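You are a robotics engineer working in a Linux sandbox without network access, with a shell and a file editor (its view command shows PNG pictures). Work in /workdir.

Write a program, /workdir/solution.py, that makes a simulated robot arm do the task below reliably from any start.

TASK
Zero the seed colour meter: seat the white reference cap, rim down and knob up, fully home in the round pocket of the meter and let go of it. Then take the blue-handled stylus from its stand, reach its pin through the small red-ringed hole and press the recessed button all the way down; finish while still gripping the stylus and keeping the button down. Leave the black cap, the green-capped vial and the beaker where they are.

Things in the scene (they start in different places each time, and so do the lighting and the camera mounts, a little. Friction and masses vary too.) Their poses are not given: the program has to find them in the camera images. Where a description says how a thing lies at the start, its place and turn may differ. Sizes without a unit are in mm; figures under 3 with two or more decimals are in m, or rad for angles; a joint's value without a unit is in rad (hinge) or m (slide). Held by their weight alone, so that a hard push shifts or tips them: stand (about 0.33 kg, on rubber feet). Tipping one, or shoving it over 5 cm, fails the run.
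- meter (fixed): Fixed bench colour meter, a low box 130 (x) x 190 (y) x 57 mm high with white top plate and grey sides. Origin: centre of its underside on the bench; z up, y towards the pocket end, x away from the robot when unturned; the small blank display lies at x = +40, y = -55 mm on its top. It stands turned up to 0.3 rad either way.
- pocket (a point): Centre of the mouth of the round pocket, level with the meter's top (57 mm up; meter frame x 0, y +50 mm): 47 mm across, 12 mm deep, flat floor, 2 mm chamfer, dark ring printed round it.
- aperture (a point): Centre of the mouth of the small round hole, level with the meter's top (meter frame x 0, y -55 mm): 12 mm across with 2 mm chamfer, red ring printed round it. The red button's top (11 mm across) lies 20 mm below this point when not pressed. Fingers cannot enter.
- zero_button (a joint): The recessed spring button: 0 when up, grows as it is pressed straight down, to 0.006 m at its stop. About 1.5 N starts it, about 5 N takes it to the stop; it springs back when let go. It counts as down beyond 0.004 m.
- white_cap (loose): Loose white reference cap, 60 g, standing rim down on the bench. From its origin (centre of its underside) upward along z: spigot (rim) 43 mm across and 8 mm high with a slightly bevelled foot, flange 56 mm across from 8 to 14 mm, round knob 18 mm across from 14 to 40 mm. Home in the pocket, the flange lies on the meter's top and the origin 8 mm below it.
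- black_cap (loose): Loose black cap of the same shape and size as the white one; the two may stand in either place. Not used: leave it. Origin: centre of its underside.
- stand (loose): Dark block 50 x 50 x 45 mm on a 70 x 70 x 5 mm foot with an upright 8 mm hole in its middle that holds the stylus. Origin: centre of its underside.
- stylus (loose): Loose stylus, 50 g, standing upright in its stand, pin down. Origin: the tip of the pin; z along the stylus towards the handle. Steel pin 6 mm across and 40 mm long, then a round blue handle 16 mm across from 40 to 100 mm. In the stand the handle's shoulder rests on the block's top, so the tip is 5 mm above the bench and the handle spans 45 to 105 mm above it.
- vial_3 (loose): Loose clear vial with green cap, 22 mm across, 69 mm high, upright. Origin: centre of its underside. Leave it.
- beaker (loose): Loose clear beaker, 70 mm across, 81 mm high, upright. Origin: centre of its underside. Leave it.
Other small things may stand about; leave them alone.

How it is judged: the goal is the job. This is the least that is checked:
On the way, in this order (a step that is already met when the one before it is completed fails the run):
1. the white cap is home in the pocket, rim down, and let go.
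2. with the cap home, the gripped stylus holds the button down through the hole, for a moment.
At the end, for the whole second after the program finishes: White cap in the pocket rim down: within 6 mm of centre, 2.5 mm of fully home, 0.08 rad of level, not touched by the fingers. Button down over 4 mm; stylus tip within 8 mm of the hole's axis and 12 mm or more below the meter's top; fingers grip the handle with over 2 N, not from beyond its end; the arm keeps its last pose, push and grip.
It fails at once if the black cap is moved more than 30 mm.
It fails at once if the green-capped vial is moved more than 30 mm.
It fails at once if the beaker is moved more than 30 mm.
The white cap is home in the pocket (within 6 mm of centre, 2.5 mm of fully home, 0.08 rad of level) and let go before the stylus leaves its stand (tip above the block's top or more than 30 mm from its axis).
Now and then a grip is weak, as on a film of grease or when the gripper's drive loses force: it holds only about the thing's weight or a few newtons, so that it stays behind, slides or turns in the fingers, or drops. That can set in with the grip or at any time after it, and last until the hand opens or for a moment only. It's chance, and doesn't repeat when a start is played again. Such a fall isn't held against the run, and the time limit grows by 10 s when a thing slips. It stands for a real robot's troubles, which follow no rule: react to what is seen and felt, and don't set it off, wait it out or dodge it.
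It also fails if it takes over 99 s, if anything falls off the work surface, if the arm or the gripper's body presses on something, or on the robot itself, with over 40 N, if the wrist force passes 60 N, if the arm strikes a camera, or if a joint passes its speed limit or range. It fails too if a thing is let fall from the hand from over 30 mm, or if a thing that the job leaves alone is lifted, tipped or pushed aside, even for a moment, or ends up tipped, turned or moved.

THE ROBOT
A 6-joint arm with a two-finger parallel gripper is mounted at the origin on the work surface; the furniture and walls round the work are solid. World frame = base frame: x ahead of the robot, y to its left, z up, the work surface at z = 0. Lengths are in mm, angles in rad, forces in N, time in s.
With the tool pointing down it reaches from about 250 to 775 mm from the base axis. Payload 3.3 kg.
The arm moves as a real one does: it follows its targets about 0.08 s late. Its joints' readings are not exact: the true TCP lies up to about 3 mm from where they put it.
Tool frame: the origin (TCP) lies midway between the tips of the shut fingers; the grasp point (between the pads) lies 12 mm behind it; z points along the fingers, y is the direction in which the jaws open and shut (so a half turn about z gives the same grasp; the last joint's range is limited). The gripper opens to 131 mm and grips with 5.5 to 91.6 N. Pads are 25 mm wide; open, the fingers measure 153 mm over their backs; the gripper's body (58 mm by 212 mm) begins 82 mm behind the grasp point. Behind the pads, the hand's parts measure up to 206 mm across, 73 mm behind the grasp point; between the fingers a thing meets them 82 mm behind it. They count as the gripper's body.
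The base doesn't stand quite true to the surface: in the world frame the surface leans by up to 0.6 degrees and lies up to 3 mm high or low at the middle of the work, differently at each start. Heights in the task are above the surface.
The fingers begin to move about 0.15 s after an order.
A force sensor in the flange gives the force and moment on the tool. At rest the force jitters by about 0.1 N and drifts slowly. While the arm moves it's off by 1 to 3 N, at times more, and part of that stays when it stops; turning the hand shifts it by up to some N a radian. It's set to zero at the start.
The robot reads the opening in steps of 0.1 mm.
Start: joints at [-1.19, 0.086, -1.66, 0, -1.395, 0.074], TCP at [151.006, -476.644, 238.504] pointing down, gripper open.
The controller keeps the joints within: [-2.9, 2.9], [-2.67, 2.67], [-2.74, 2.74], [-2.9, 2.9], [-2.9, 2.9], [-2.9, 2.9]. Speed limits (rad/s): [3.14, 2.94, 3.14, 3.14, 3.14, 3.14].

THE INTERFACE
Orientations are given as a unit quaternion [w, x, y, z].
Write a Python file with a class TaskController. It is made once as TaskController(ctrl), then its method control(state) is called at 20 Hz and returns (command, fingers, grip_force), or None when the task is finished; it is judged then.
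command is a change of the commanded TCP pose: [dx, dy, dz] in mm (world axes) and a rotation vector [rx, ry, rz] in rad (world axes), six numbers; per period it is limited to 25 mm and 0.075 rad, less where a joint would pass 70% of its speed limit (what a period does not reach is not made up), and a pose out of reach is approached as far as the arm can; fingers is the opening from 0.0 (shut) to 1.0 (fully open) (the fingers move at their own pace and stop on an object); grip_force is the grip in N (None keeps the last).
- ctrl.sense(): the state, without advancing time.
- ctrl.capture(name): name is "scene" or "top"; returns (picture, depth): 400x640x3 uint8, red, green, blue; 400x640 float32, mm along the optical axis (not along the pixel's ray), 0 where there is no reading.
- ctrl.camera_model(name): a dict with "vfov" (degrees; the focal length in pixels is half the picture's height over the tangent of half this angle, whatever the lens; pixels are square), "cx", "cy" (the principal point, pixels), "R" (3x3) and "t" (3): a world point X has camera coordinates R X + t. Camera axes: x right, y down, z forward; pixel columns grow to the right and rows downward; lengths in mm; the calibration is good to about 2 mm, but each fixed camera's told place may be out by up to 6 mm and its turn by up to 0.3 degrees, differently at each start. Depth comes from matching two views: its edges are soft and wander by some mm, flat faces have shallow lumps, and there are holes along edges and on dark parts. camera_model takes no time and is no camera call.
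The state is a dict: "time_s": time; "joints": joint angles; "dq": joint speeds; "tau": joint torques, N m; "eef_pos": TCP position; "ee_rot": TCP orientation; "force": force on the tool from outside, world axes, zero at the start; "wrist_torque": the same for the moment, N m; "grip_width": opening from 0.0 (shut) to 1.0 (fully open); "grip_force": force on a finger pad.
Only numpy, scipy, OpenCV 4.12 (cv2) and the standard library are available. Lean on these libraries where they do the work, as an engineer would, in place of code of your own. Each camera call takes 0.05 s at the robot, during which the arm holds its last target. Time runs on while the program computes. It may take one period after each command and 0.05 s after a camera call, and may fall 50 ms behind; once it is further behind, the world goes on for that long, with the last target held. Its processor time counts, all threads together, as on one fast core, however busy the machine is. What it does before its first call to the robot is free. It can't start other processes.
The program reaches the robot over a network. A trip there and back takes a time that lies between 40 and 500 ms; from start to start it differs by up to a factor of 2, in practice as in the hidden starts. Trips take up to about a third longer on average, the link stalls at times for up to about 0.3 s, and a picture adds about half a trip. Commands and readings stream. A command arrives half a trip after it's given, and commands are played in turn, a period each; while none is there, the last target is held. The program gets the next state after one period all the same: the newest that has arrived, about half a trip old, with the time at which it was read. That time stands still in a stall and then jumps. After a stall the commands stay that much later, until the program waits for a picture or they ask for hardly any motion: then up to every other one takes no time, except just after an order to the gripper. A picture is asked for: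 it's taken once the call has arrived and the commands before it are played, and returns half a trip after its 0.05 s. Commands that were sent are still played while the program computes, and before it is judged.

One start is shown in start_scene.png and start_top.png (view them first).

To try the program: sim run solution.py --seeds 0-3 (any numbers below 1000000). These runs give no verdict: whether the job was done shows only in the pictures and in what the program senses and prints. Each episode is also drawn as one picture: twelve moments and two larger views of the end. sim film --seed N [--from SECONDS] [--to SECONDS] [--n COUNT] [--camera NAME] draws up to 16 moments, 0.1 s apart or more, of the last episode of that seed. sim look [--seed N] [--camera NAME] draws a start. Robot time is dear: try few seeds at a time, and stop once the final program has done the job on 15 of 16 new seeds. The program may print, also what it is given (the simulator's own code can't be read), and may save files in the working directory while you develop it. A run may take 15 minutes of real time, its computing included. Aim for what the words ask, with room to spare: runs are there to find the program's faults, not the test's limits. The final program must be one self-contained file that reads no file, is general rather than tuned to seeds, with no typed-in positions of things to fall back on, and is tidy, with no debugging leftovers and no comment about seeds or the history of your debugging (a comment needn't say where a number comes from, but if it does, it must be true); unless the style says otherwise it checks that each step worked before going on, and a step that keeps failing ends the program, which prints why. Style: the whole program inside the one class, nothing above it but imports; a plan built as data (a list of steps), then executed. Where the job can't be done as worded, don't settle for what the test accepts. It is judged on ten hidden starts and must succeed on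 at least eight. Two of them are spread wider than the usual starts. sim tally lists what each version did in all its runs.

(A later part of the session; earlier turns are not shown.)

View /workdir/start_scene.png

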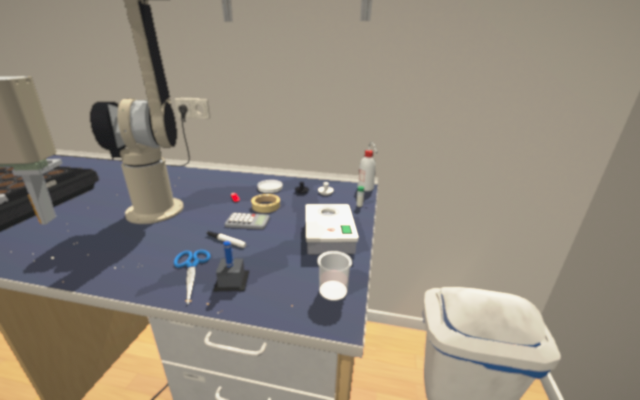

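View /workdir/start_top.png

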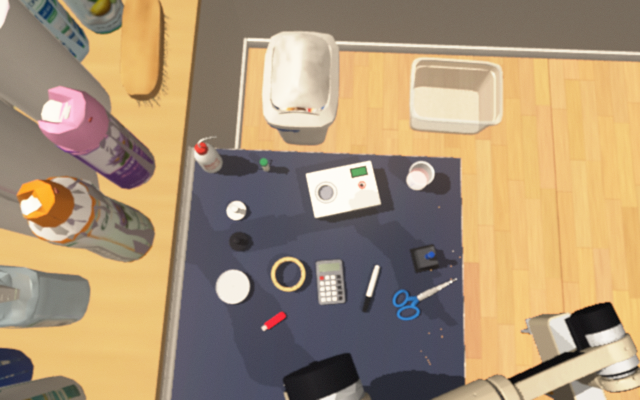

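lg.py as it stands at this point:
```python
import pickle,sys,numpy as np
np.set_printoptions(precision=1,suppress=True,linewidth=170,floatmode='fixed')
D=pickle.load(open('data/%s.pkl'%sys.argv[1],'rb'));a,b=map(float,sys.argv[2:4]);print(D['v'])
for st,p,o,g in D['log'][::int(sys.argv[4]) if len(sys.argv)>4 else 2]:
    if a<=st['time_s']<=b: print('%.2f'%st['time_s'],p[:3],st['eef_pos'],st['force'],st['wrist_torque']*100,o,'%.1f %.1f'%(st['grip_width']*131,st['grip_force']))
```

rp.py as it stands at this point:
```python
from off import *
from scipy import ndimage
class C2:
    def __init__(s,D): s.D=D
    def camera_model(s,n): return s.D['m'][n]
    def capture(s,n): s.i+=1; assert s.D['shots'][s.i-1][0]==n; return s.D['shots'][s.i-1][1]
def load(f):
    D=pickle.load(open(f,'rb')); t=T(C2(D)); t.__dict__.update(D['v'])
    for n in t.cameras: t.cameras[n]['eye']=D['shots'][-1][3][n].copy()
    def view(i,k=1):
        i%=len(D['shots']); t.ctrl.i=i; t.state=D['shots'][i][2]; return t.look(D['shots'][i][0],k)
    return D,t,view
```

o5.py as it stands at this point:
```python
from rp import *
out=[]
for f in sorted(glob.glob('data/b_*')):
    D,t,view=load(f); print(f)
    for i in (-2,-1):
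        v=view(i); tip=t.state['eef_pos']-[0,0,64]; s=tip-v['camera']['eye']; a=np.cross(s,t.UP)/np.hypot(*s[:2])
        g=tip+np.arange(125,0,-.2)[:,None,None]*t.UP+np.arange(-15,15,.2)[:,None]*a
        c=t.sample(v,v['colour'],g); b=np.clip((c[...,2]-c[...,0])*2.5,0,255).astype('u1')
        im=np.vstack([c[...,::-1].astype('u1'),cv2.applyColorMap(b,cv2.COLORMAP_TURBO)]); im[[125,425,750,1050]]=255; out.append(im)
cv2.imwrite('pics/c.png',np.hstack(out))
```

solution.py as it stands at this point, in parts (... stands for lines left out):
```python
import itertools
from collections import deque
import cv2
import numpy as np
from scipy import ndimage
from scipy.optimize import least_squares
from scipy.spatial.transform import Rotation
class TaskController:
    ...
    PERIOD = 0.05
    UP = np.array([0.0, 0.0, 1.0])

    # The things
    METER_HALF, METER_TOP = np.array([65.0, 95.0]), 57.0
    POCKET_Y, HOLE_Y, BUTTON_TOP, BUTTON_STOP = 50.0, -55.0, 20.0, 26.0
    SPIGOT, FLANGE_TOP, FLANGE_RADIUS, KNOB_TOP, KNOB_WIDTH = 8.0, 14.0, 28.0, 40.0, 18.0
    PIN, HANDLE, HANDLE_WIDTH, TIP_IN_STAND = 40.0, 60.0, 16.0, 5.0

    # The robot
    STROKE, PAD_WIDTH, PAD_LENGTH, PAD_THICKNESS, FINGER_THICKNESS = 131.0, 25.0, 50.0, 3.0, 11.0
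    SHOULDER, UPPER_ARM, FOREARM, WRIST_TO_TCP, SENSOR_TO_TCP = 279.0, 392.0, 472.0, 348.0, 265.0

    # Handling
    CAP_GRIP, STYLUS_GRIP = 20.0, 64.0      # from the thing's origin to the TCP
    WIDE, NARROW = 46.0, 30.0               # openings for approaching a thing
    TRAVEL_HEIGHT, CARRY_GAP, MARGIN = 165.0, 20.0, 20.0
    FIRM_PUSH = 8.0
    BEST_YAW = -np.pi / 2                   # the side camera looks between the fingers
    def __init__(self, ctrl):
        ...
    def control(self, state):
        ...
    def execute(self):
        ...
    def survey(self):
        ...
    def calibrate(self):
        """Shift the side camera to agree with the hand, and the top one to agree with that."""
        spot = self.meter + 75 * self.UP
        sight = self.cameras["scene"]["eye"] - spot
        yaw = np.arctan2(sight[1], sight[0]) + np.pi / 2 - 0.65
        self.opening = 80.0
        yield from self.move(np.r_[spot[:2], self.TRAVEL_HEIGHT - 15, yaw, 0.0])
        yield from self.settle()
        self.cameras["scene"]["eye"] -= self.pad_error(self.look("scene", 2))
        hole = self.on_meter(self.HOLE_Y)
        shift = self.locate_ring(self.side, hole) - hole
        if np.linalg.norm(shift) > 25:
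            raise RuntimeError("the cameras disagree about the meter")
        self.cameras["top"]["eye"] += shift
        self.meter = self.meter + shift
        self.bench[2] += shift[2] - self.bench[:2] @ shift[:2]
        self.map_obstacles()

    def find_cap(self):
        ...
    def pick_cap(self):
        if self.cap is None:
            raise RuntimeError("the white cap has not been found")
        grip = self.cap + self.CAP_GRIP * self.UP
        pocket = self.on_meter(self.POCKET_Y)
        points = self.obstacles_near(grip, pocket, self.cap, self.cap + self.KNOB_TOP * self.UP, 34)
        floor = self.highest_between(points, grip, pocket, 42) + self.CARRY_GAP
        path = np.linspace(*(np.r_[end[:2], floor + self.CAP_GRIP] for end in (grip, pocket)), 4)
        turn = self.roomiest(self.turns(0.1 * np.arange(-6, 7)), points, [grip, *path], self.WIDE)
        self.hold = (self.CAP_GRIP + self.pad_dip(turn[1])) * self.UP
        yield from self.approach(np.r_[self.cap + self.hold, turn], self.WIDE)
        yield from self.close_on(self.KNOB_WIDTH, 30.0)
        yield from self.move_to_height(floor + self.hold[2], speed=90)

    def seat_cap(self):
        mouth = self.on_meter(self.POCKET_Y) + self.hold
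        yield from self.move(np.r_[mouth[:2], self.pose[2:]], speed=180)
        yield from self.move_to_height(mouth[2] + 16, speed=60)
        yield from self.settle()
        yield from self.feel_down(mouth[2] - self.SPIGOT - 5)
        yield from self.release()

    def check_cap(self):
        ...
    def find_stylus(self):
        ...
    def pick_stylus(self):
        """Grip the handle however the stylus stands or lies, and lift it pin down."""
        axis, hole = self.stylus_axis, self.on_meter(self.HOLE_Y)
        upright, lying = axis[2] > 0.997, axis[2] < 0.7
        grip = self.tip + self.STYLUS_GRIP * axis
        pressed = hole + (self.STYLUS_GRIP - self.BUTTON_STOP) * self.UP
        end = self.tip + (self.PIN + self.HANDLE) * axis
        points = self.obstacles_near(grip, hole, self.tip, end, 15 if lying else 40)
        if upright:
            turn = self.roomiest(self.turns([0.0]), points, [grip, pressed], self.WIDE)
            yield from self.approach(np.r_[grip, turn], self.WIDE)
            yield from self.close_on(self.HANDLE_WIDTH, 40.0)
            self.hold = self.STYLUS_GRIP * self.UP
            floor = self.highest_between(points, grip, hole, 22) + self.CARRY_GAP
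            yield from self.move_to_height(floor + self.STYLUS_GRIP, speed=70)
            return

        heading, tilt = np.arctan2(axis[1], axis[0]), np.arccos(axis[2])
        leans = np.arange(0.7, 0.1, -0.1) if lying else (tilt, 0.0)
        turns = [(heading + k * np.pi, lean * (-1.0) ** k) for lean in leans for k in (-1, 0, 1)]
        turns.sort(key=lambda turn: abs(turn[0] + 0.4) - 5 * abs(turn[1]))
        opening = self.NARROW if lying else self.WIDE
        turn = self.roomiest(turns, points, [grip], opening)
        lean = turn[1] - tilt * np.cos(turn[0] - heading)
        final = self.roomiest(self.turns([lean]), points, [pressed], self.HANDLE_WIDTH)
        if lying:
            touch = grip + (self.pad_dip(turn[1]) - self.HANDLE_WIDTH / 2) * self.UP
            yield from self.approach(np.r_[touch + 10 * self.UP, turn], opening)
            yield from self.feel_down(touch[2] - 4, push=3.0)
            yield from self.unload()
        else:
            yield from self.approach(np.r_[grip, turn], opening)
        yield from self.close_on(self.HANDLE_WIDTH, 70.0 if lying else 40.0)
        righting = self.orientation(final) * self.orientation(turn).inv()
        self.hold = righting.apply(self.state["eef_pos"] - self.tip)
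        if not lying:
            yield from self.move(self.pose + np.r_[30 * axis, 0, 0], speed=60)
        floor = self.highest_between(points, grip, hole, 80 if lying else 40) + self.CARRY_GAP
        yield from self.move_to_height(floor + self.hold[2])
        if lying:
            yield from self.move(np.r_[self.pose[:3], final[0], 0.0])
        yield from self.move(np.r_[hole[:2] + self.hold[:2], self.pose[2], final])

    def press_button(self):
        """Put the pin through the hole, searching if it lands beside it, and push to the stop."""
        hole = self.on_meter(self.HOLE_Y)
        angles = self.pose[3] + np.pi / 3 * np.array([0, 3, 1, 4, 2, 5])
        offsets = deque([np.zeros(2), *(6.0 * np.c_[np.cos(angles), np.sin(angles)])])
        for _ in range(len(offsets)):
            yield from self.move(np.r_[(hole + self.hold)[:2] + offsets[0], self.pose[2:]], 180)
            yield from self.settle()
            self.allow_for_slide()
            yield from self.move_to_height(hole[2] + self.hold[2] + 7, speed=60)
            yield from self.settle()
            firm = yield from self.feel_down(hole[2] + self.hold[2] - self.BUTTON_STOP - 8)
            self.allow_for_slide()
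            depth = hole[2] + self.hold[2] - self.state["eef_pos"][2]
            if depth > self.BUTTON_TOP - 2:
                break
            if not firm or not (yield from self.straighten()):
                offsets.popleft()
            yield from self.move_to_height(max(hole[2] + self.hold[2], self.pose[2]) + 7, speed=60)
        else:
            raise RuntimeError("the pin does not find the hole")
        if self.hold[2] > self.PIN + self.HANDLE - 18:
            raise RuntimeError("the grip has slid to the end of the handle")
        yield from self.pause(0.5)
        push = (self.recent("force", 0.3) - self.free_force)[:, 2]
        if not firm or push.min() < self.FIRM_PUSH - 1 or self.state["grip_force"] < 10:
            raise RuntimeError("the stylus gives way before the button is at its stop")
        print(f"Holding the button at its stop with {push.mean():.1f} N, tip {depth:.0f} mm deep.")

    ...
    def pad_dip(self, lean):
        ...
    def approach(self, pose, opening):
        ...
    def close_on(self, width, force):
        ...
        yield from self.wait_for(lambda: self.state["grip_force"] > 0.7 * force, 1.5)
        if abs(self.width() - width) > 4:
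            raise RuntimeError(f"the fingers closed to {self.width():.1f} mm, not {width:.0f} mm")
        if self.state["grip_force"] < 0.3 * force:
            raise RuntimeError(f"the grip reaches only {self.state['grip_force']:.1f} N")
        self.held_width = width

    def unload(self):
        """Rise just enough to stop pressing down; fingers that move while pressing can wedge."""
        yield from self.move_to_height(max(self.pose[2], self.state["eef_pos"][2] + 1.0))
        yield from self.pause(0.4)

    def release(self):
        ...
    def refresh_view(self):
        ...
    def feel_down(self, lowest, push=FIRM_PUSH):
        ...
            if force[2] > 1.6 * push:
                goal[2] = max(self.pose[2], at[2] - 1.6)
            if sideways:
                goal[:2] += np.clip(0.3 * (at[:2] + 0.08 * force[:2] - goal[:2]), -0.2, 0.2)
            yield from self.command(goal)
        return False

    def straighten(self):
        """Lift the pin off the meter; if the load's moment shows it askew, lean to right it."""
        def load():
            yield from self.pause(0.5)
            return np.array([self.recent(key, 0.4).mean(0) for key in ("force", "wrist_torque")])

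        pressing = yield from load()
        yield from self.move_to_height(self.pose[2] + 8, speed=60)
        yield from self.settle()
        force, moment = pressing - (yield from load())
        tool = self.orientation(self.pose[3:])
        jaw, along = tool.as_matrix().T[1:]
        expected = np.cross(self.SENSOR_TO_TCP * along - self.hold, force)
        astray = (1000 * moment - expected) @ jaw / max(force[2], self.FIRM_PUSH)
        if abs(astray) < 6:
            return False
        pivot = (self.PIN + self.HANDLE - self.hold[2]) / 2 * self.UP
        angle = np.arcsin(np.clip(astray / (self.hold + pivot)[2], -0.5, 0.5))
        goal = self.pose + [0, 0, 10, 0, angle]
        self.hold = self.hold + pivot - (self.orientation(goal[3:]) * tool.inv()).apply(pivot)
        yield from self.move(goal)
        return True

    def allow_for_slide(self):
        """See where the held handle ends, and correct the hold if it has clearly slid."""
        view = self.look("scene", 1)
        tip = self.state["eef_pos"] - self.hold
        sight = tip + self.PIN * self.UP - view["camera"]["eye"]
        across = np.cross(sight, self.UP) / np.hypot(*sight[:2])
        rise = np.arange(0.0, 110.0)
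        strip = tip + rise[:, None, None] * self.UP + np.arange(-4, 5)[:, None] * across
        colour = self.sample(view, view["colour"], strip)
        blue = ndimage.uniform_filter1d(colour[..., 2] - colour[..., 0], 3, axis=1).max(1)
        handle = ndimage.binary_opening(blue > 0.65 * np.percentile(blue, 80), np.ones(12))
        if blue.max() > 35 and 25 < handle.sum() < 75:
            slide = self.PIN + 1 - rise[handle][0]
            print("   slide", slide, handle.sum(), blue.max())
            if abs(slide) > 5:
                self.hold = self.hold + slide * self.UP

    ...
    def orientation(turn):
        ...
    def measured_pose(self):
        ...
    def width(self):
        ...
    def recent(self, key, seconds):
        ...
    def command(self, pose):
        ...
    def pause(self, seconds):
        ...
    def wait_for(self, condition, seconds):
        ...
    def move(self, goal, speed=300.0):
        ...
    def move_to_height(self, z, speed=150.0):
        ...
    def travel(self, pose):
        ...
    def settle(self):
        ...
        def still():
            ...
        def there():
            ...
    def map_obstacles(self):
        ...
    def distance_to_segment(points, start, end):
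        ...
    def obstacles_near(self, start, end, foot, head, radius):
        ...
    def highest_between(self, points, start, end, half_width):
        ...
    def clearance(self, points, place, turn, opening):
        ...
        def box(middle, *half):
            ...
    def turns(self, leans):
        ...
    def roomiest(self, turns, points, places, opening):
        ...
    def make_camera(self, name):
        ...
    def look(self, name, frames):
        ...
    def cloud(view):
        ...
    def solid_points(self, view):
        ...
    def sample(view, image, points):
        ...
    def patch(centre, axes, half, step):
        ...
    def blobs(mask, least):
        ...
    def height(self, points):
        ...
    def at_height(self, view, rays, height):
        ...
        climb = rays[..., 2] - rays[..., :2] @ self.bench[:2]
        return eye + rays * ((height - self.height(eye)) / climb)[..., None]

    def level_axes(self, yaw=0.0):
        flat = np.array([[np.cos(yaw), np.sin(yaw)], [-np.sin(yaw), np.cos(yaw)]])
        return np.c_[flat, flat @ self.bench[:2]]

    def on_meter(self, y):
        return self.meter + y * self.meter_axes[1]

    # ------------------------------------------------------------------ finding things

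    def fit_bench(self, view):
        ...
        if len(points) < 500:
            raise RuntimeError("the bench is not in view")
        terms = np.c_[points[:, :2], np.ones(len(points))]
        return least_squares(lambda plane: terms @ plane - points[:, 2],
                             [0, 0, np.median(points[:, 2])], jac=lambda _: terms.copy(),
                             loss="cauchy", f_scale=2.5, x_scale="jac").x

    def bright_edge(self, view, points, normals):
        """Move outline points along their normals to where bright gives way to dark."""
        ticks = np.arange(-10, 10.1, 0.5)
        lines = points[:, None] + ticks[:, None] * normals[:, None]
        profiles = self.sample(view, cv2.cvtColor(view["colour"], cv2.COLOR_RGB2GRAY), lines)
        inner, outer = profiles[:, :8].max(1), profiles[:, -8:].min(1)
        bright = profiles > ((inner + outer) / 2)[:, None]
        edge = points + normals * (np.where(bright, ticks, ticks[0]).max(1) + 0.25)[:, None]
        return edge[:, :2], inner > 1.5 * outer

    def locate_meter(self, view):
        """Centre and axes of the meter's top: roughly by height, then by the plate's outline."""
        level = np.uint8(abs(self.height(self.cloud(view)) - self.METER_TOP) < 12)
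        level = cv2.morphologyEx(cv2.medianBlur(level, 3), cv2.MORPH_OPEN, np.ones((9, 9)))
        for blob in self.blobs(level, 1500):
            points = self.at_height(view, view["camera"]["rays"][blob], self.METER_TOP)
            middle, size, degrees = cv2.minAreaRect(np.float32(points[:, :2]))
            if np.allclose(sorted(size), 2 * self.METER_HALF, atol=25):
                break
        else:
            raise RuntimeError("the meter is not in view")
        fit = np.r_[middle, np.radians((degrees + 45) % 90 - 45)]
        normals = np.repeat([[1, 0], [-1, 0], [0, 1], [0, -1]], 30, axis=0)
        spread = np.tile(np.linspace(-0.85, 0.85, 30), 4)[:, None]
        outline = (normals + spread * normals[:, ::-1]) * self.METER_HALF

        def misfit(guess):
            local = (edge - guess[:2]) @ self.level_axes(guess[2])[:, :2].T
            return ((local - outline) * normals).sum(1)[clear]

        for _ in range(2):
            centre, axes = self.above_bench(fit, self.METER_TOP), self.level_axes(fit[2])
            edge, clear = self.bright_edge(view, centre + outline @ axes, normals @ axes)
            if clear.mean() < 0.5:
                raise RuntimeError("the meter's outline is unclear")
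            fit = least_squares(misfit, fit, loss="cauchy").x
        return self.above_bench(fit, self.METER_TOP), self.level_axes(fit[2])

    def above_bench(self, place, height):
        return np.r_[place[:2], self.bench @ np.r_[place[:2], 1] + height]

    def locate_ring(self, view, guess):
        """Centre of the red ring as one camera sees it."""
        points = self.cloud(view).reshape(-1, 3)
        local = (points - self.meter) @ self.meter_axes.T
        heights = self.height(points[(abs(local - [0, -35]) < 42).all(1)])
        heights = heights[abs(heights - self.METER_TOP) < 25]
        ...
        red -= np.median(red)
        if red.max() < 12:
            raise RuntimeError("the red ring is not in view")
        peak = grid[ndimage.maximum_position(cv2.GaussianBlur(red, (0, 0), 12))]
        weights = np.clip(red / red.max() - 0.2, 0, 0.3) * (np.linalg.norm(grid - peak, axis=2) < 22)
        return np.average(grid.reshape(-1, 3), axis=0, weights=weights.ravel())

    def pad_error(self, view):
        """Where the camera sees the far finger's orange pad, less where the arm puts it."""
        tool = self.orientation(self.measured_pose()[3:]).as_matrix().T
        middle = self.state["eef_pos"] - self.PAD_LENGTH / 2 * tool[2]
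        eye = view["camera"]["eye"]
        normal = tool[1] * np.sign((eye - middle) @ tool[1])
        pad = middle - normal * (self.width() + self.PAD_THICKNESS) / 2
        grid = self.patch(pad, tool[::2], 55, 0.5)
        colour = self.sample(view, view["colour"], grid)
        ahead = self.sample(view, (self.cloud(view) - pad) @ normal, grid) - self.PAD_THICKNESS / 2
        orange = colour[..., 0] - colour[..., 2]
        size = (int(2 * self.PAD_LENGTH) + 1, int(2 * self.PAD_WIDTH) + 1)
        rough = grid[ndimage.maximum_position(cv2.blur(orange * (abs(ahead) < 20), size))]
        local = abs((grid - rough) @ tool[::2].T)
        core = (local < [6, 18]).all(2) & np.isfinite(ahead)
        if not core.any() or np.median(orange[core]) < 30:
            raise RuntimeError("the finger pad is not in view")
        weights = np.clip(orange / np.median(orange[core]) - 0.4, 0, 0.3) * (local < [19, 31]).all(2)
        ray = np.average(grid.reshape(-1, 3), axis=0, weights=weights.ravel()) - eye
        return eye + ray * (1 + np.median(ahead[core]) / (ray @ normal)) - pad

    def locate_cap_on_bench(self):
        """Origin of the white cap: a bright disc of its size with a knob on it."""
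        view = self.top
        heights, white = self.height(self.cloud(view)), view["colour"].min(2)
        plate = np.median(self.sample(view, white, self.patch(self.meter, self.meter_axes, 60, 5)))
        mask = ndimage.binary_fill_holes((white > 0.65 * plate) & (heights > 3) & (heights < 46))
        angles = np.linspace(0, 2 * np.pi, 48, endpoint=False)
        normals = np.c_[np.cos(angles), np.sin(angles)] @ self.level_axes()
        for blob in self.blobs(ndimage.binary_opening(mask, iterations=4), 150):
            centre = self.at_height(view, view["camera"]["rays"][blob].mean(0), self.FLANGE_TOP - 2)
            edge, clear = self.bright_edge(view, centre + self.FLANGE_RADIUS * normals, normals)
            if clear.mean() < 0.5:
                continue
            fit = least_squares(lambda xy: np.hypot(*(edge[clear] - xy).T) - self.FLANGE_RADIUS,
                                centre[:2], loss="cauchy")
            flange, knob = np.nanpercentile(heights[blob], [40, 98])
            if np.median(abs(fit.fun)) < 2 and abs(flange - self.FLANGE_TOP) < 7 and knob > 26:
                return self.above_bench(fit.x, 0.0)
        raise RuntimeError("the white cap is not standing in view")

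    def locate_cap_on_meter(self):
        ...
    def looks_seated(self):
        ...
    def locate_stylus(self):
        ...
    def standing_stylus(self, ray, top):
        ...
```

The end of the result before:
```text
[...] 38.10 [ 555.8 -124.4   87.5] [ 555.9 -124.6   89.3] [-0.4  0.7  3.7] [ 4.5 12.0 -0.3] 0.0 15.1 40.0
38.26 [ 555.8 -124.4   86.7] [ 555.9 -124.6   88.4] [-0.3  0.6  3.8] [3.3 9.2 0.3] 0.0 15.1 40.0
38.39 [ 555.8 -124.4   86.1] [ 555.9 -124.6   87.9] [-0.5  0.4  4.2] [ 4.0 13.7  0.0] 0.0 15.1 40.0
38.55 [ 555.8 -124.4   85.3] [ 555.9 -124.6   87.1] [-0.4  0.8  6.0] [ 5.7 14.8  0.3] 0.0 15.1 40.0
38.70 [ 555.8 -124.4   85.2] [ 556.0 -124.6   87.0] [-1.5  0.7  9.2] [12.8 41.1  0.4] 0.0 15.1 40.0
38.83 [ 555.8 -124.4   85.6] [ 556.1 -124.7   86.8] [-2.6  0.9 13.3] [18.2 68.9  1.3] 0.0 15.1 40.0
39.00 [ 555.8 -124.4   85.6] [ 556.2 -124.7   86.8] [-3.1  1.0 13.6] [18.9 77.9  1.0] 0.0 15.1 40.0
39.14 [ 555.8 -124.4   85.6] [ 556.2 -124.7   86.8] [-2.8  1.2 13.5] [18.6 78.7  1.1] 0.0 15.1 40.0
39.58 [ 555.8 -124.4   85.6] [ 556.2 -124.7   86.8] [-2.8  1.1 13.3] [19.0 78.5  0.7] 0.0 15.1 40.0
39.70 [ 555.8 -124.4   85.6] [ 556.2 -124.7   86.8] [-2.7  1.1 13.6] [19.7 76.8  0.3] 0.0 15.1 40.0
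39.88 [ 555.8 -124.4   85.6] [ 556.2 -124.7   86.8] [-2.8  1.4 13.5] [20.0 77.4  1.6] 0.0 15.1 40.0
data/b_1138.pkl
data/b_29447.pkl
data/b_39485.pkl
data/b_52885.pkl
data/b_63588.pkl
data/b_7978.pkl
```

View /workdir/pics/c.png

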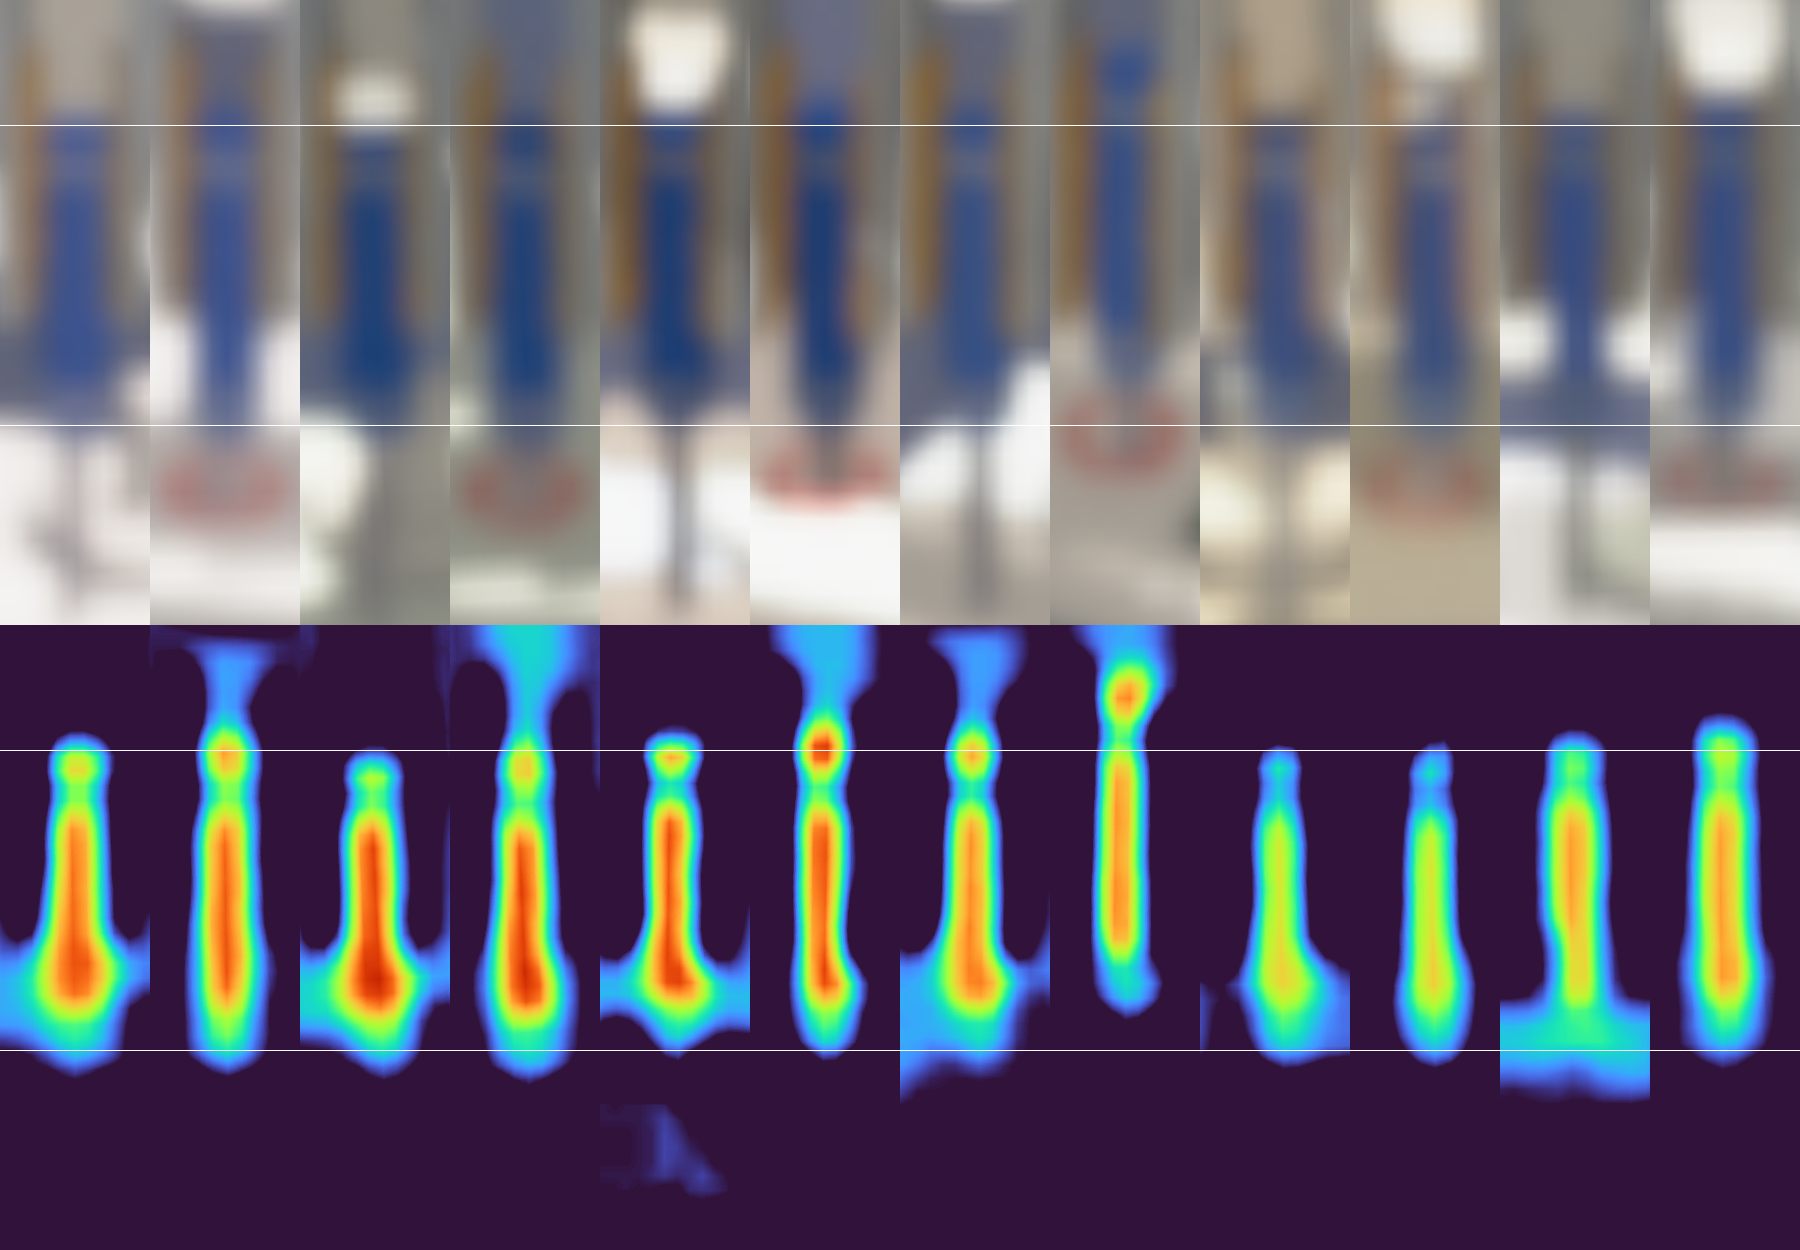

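```bash
cd /workdir; python3 lg.py b_52885 24 35.2 10| cut -c1-150; cat > o6.py <<'E'
from rp import *
out=[]
for f in sorted(glob.glob('data/[ab]_*')):
    D,t,view=load(f); k=2 if 'b_' in f else 1; t.top=view(0,3); t.side=view(3,k); c=t.locate_cap_on_bench(); col=[]
    for v,ce,ax,h in ((t.top,c+[0,0,12],t.level_axes(),52.5),(t.top,t.meter,t.meter_axes,105),(t.side,t.meter,t.meter_axes,105)):
        a=t.sample(v,v['colour'],t.patch(ce,ax,h,h/157.5)).astype('u1')[:315,:315,::-1].copy()
        if h>60: cv2.rectangle(a,(15,60),(300,255),(255,0,0)); cv2.circle(a,(150,315),24,(255,0,0),1,16,1); cv2.circle(a,(465,315),76,(255,0,0),1,16,1)
        else: cv2.circle(a,(315,315),168,(255,0,0),1,16,1)
        col.append(a)
    out.append(np.hstack(col)); s=f
    for v in (t.top,t.side):
        n=np.repeat([[1,0],[-1,0],[0,1],[0,-1]],30,0); o=(n+np.tile(np.linspace(-.8,.8,30),4)[:,None]*n[:,::-1])*t.METER_HALF
        e,ok=t.bright_edge(v,t.meter+o@t.meter_axes,n@t.meter_axes); r=(((e-t.meter[:2])@t.meter_axes[:,:2].T-o)*n).sum(1).reshape(4,30)
        g=t.patch(t.meter+np.array([40,-55])@t.meter_axes,t.meter_axes,30,.5); cc=t.sample(v,v['colour'],g); w=cc[...,1]-cc[...,0]; w=np.clip(w/w.max()-.3,0,.4)
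        s+=f' {np.median(r,1)} disp {(np.average(g.reshape(-1,3),0,w.ravel())-t.meter)@t.meter_axes.T-[40,-55]}'
    print(s)
out.append(out[0]*0)
cv2.imwrite('pics/c.png',np.hstack([np.vstack(out[:5]),np.vstack(out[5:])]))
E
python3 o6.py
```

View /workdir/pics/c.png

```text
{'meter': array([569.8, -71.2,  60.2]), 'meter_axes': array([[ 1.0, -0.3, -0.0],
       [ 0.3,  1.0, -0.0]]), 'bench': array([-0.0, -0.0,  8.0]), 'cap': array([584.0, -22.9,  52.2]), 'tip': array([ 547.6, -311.4,    8.6]), 'hold': 
24.49 [ 547.6 -311.4   75.7] [ 547.5 -310.3  109.6] [ 0.6  1.3 -0.9] [ 2.8 -0.4  0.1] 46.0 46.1 0.0
24.98 [ 547.6 -311.4   72.6] [ 547.6 -310.7   72.2] [-0.2  0.6  0.0] [ 1.8  1.5 -1.4] 46.0 46.1 0.0
25.48 [ 547.6 -311.4   72.6] [ 547.2 -311.5   72.2] [-0.3  0.7 -0.0] [ 1.9  0.4 -0.8] 14.222222222222221 35.6 0.0
25.98 [ 547.6 -311.4   75.8] [ 547.2 -311.5   72.2] [-0.2  0.9 -0.2] [ 1.9  0.3 -0.5] 0.0 15.2 39.9
26.48 [ 547.6 -311.4  119.5] [ 547.2 -311.6   86.2] [-1.3  1.0 -0.9] [ 2.7  2.2 -1.4] 0.0 15.7 7.5
26.97 [ 547.6 -311.4  150.5] [ 547.9 -311.9  135.6] [ 0.2  1.4 -0.1] [ 1.6  1.0 -1.0] 0.0 15.7 7.5
27.48 [ 551.4 -224.9  150.5] [ 547.4 -304.0  152.6] [-0.1 -1.4 -0.6] [-13.2   0.5  -1.3] 0.0 15.7 7.5
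27.98 [ 555.8 -125.5  150.5] [ 552.4 -178.6  152.2] [-0.5  1.7 -0.3] [8.9 0.9 0.6] 0.0 15.7 7.5
28.48 [ 555.8 -124.4  150.5] [ 555.9 -124.3  151.7] [-0.1 -0.0 -0.1] [-0.4  1.9 -1.5] 0.0 15.7 7.5
29.25 [ 555.8 -124.4  124.4] [ 556.9 -124.5  143.7] [-1.2  0.1 -0.3] [ 2.0  2.0 -0.8] 0.0 15.7 7.5
29.73 [ 555.8 -124.4  123.8] [ 555.1 -124.2  123.5] [-0.3  0.3 -0.7] [ 1.4  1.3 -0.4] 0.0 15.7 7.5
30.24 [ 555.8 -124.4  121.6] [ 556.3 -124.8  123.4] [ 0.2  1.2 -0.4] [ 4.3  2.5 -0.2] 0.0 15.7 7.5
30.74 [ 555.8 -124.4  121.1] [ 556.2 -124.8  122.9] [-0.0  1.3 -0.5] [ 3.1  0.5 -1.8] 0.0 15.7 7.5
31.25 [ 555.8 -124.4  118.9] [ 555.9 -124.7  120.7] [ 0.2  0.5 -0.3] [ 2.0  0.4 -0.8] 0.0 15.7 7.5
31.74 [ 555.8 -124.4  116.5] [ 555.8 -124.7  118.3] [-0.4  0.8 -0.2] [1.9 1.8 0.4] 0.0 15.7 7.5
32.26 [ 555.8 -124.4  113.9] [ 555.8 -124.7  115.7] [-0.4  0.5 -0.3] [ 1.7  1.7 -0.8] 0.0 15.7 7.5
32.75 [ 555.8 -124.4  111.6] [ 555.9 -124.7  113.4] [0.0 0.9 0.0] [3.1 1.1 0.6] 0.0 15.7 7.5
33.25 [ 555.8 -124.4  109.1] [ 555.9 -124.7  110.9] [ 0.2  0.5 -0.1] [ 2.1  1.5 -0.5] 0.0 15.7 7.5
33.76 [ 555.8 -124.4  106.7] [ 555.8 -124.7  108.5] [-0.0  0.7 -0.2] [0.9 0.7 0.3] 0.0 15.7 7.5
34.24 [ 555.8 -124.4  105.2] [ 555.9 -124.7  107.0] [ 0.2  0.7 -0.2] [ 4.4  1.1 -0.6] 0.0 15.7 7.5
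34.73 [ 555.8 -124.4  103.0] [ 555.9 -124.7  104.8] [-0.3  1.0 -0.3] [ 3.3  1.8 -1.3] 0.0 15.7 7.5
data/a_28674.pkl [0.25 3.75 2.75 0.25] disp [-1.12  1.26] [1.75 1.25 1.75 1.75] disp [0.41 1.95]
data/a_37739.pkl [3.75 0.25 3.25 0.25] disp [2.13 1.45] [3.25 3.25 3.25 3.25] disp [-1.18  1.63]
data/a_39577.pkl [4.75 0.25 4.75 0.25] disp [2.38 2.17] [3.25 2.25 2.75 3.  ] disp [-0.66  1.68]
data/b_1138.pkl [ 2.25 -0.25  1.75  0.75] disp [2.08 0.69] [2.25 1.75 3.25 3.  ] disp [-0.16  2.49]
data/b_29447.pkl [4.75 0.25 4.75 0.25] disp [2.74 1.92] [1.75 1.75 2.75 3.25] disp [-0.42  2.26]
data/b_39485.pkl [2.25 2.25 2.   1.75] disp [2.04 1.14] [0.75 5.25 4.75 2.25] disp [-1.13  5.64]
data/b_52885.pkl [3.75 0.25 0.25 3.25] disp [ 2.17 -1.49] [1.75 3.25 2.75 2.75] disp [-1.57  2.18]
data/b_63588.pkl [4.25 0.25 3.75 0.25] disp [2.36 1.43] [1.75 2.25 1.75 3.25] disp [-0.15  3.07]
data/b_7978.pkl [3.75 0.25 3.25 0.25] disp [2.23 1.41] [3.75 3.75 4.75 4.25] disp [-0.86  2.2 ]
```

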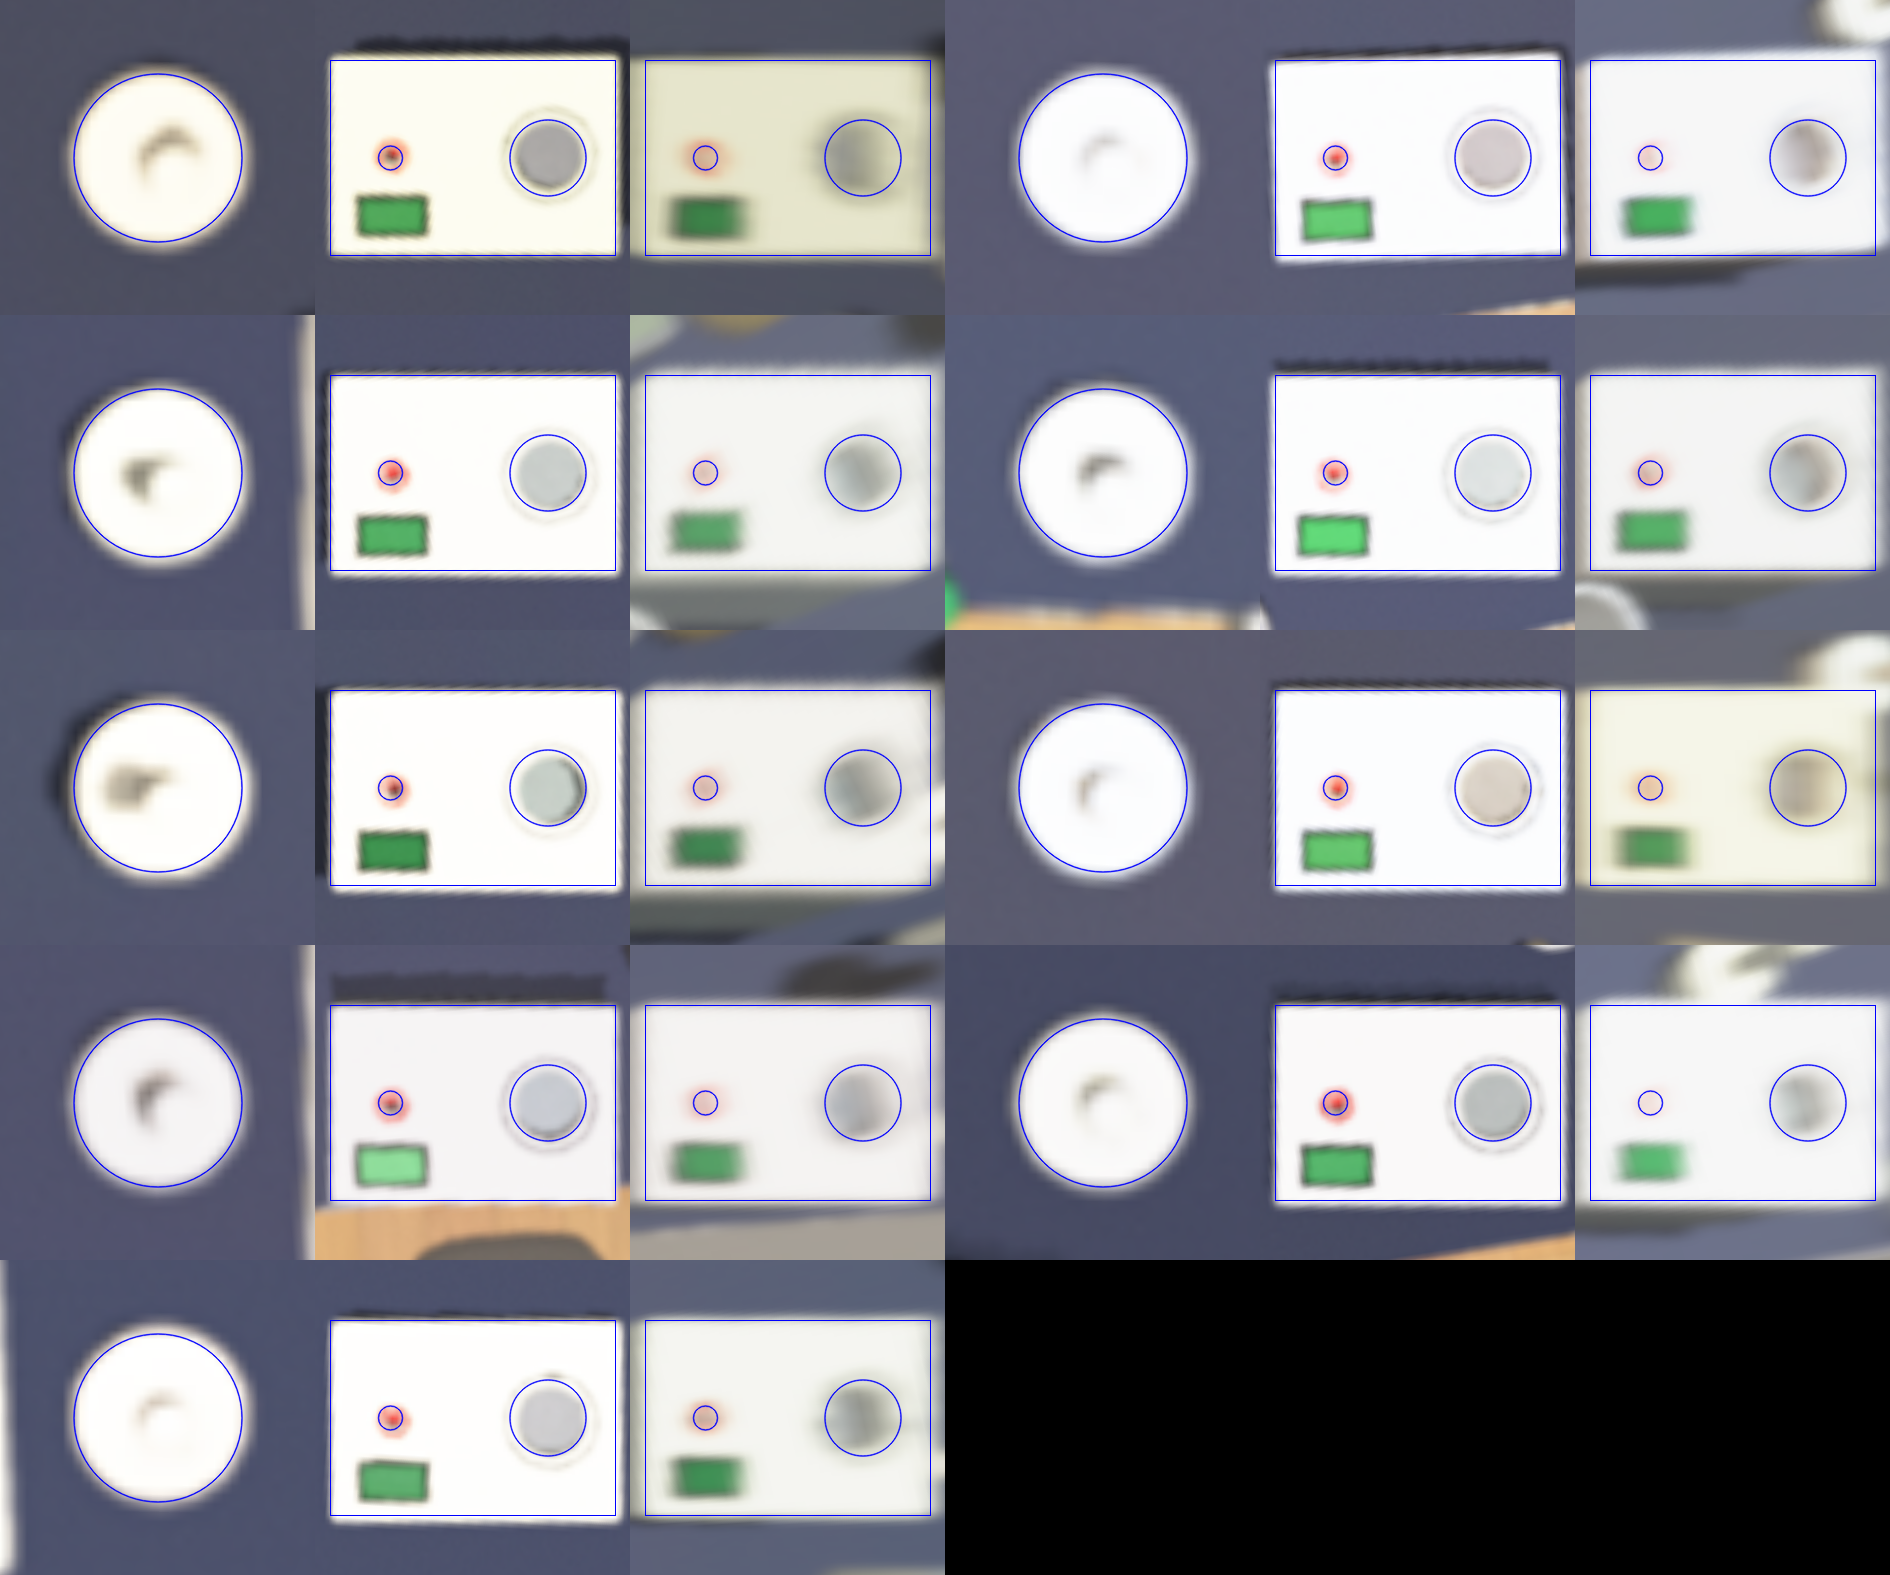

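```bash
cd /workdir; cat > ed.py <<'E'
s=open('solution.py').read()
def between(a,b,new):
    global s
    i=s.index(a); j=s.index(b,i) if b else len(s); s=s[:i]+new+s[j:]
def rep(a,b):
    global s
    assert s.count(a)==1,a; s=s.replace(a,b)
def save(): open('solution.py','w').write(s)
E
python3 - <<'E'
from ed import *
rep('''        hole = self.on_meter(self.HOLE_Y)
        shift = self.locate_ring(self.side, hole) - hole
''','''        shift = self.locate_meter_from_side() - self.meter
''')
between("    def bright_edge","    def locate_meter",'''    def bright_edge(self, view, points, normals, reach):
        """Move outline points along their normals to where bright gives way to dark.

        Glare puts such an edge too far out, so whatever is fitted to it has its size left free.
        """
        ticks = np.arange(-reach, reach + 2, 0.25)
        lines = points[:, None] + ticks[:, None] * normals[:, None]
        profiles = self.sample(view, cv2.cvtColor(view["colour"], cv2.COLOR_RGB2GRAY), lines)
        dark = profiles < 0.8 * np.median(profiles[:, 0])
        edge = points + normals * ticks[dark.argmax(1), None]
        return edge[:, :2], dark.any(1) & ~dark[:, 0]

''')
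between("        fit = np.r_[middle, np.radians","    def pad_error",'''        return self.fit_plate(view, middle, np.radians((degrees + 45) % 90 - 45), self.METER_TOP)

    def locate_meter_from_side(self):
        points = self.cloud(self.side).reshape(-1, 3)
        heights = self.height(points[np.linalg.norm(points - self.on_meter(-25), axis=1) < 45])
        if len(heights) < 50:
            raise RuntimeError("the meter's top is hidden")
        yaw = np.arctan2(self.meter_axes[0, 1], self.meter_axes[0, 0])
        return self.fit_plate(self.side, self.meter[:2], yaw, np.median(heights))[0]

    def fit_plate(self, view, middle, yaw, height):
        normals = np.repeat([[1, 0], [-1, 0], [0, 1], [0, -1]], 30, axis=0)
        spread = np.tile(np.linspace(-0.85, 0.85, 30), 4)[:, None]
        outline = (normals + spread * normals[:, ::-1]) * self.METER_HALF

        def misfit(guess):
            local = (edge - guess[:2]) @ self.level_axes(guess[2])[:, :2].T
            return (((local - outline) * normals).sum(1) - abs(normals) @ guess[3:])[clear]

        fit = np.r_[middle, yaw, 0.0, 0.0]
        for reach in (24, 12, 8):
            centre, axes = self.above_bench(fit, height), self.level_axes(fit[2])
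            edge, clear = self.bright_edge(view, centre + outline @ axes, normals @ axes, reach)
            if clear.mean() < 0.3:
                raise RuntimeError("the meter's outline is unclear")
            fit = least_squares(lambda guess: np.r_[misfit(guess), guess[3:]], fit,
                                loss="cauchy", f_scale=reach / 8, x_scale="jac").x
        return self.above_bench(fit, height), self.level_axes(fit[2])

''')
rep('''    def on_meter(self''','''    def above_bench(self, place, height):
        return np.r_[place[:2], self.bench @ np.r_[place[:2], 1] + height]

    def on_meter(self''')
rep("self.FLANGE_RADIUS * normals, normals)","self.FLANGE_RADIUS * normals, normals, 6)")
rep('''least_squares(lambda xy: np.hypot(*(edge[clear] - xy).T) - self.FLANGE_RADIUS,
                                centre[:2], loss="cauchy")''','''least_squares(lambda disc: np.hypot(*(edge[clear] - disc[:2]).T) - disc[2],
                                np.r_[centre[:2], self.FLANGE_RADIUS], loss="cauchy")''')
rep("if np.median(abs(fit.fun)) < 2 and abs(flange - self.FLANGE_TOP) < 7 and knob > 26:","""round_ = np.median(abs(fit.fun)) < 1.5 and abs(fit.x[2] - self.FLANGE_RADIUS) < 4
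            if round_ and abs(flange - self.FLANGE_TOP) < 7 and knob > 26:""")
rep("self.FLANGE_TOP - 2)","self.FLANGE_TOP)")
rep('''        yield from self.settle()
        yield from self.feel_down(mouth[2] - self.SPIGOT - 5)
        yield from self.release()
''','''        for hops_left in (2, 1, 0):
            yield from self.settle()
            firm = yield from self.feel_down(mouth[2] - self.SPIGOT - 4)
            if not (firm and hops_left and abs(self.state["eef_pos"][2] - mouth[2]) < 4):
                break
            # It stands on the rim: step away from the side that carries the load.
            contact = yield from self.lift_off(5)
            step = -4 * contact / max(np.linalg.norm(contact), 10)
            yield from self.move(self.pose + np.r_[step, 0, 0, 0])
        yield from self.release()
''')
between("    def straighten","        if abs(astray) < 6",'''    def lift_off(self, rise):
        """Rise from a push; the load's moment tells where it bore, from the held thing's origin."""
        def load():
            yield from self.pause(0.4)
            return np.array([self.recent(key, 0.4).mean(0) for key in ("force", "wrist_torque")])

        pressing = yield from load()
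        yield from self.move_to_height(self.pose[2] + rise, speed=60)
        yield from self.settle()
        force, moment = pressing - (yield from load())
        lever = self.orientation(self.pose[3:]).apply(self.SENSOR_TO_TCP * self.UP) - self.hold
        moment = 1000 * moment - np.cross(lever, force)
        return np.cross(self.UP, moment)[:2] / max(force[2], self.FIRM_PUSH)

    def straighten(self):
        """Lift the pin off the meter; if it has turned in the fingers, lean the hand to right it."""
        contact = yield from self.lift_off(8)
        tool = self.orientation(self.pose[3:])
        astray = contact @ [np.cos(self.pose[3]), np.sin(self.pose[3])]
''')
rep("slide = self.PIN + 1 - rise[handle][0]","slide = self.BLUE_START - rise[handle][0]")
rep("40.0, 60.0, 16.0, 5.0\n","40.0, 60.0, 16.0, 5.0\n    BLUE_START = 47.0                       # from the tip to the plain blue above the grey band\n")
rep("if depth > self.BUTTON_TOP - 2:","if depth > self.BUTTON_TOP / 2:")
rep('''        print(f"Holding''','''        if depth < self.BUTTON_TOP:
            raise RuntimeError("the pin has jammed above the button")
        print(f"Holding''')
rep('''            floor = self.highest_between(points, grip, hole, 22) + self.CARRY_GAP
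''','''            yield from self.trial_lift(20)
            floor = self.highest_between(points, grip, hole, 22) + self.CARRY_GAP
''')
rep('''        yield from self.move_to_height(floor + self.hold[2], speed=90)
''','''        yield from self.trial_lift(8)
        yield from self.move_to_height(floor + self.hold[2], speed=90)
''')
rep('''    def unload(self):''','''    def trial_lift(self, rise):
        """Lift a little, and set the thing back down if the grip has lost its force."""
        yield from self.move_to_height(self.pose[2] + rise, speed=50)
        yield from self.pause(0.4)
        if self.state["grip_force"] < 0.5 * self.grip_force:
            yield from self.move_to_height(self.pose[2] - rise + 2, speed=50)
            raise RuntimeError(f"the grip has fallen to {self.state['grip_force']:.1f} N")

    def unload(self):''')
save()
E
cat > o7.py <<'E'
from rp import *
for f in sorted(glob.glob('data/[ab]_*')):
    D,t,view=load(f); k=2 if 'b_' in f else 1; t.top=view(0,3); t.side=view(3,k); ring=t.on_meter(-55); old=t.on_meter(50)
    t.meter,t.meter_axes=t.locate_meter(t.top); m=t.meter.copy(); r=[]
    for d in ((0,0),(14,10),(-14,10),(10,-14),(-10,-14)):
        t.meter=m+np.r_[d,0]; r.append(t.locate_meter_from_side())
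    t.meter=r[0]; print(f,'hole-ring',t.on_meter(-55)-ring,'pocket chg',t.on_meter(50)-old,np.ptp(r,axis=0),t.locate_cap_on_bench())
E
python3 o7.py
```

```text
data/a_28674.pkl hole-ring [ 1.79 -5.82 -0.09] pocket chg [ 1.79 -5.82 -0.09] [0.25 1.11 0.44] [569.57 307.77  -0.28]
data/a_37739.pkl hole-ring [-0.1  -0.64 -0.22] pocket chg [-0.17 -0.63 -0.22] [0.25 1.24 0.59] [543.31 364.96   3.39]
data/a_39577.pkl hole-ring [-0.14 -1.63 -0.14] pocket chg [-0.09 -1.64 -0.14] [0.12 0.53 0.25] [572.79 231.02   0.89]
data/b_1138.pkl hole-ring [ 0.39 -2.15  0.1 ] pocket chg [ 0.2  -2.13  0.1 ] [0.14 1.49 0.71] [448.36 361.48   4.12]
data/b_29447.pkl hole-ring [ 0.12 -1.32  0.17] pocket chg [ 0.2  -1.32  0.17] [0.14 0.85 0.42] [583.26 168.2   -2.88]
Traceback (most recent call last):
  File "/workdir/o7.py", line 6, in <module>
    t.meter=m+np.r_[d,0]; r.append(t.locate_meter_from_side())
                                   ~~~~~~~~~~~~~~~~~~~~~~~~^^
  File "/workdir/solution.py", line 640, in locate_meter_from_side
    return self.fit_plate(self.side, self.meter[:2], yaw, np.median(heights))[0]
           ~~~~~~~~~~~~~~^^^^^^^^^^^^^^^^^^^^^^^^^^^^^^^^^^^^^^^^^^^^^^^^^^^^
  File "/workdir/solution.py", line 656, in fit_plate
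    raise RuntimeError("the meter's outline is unclear")
RuntimeError: the meter's outline is unclear
```

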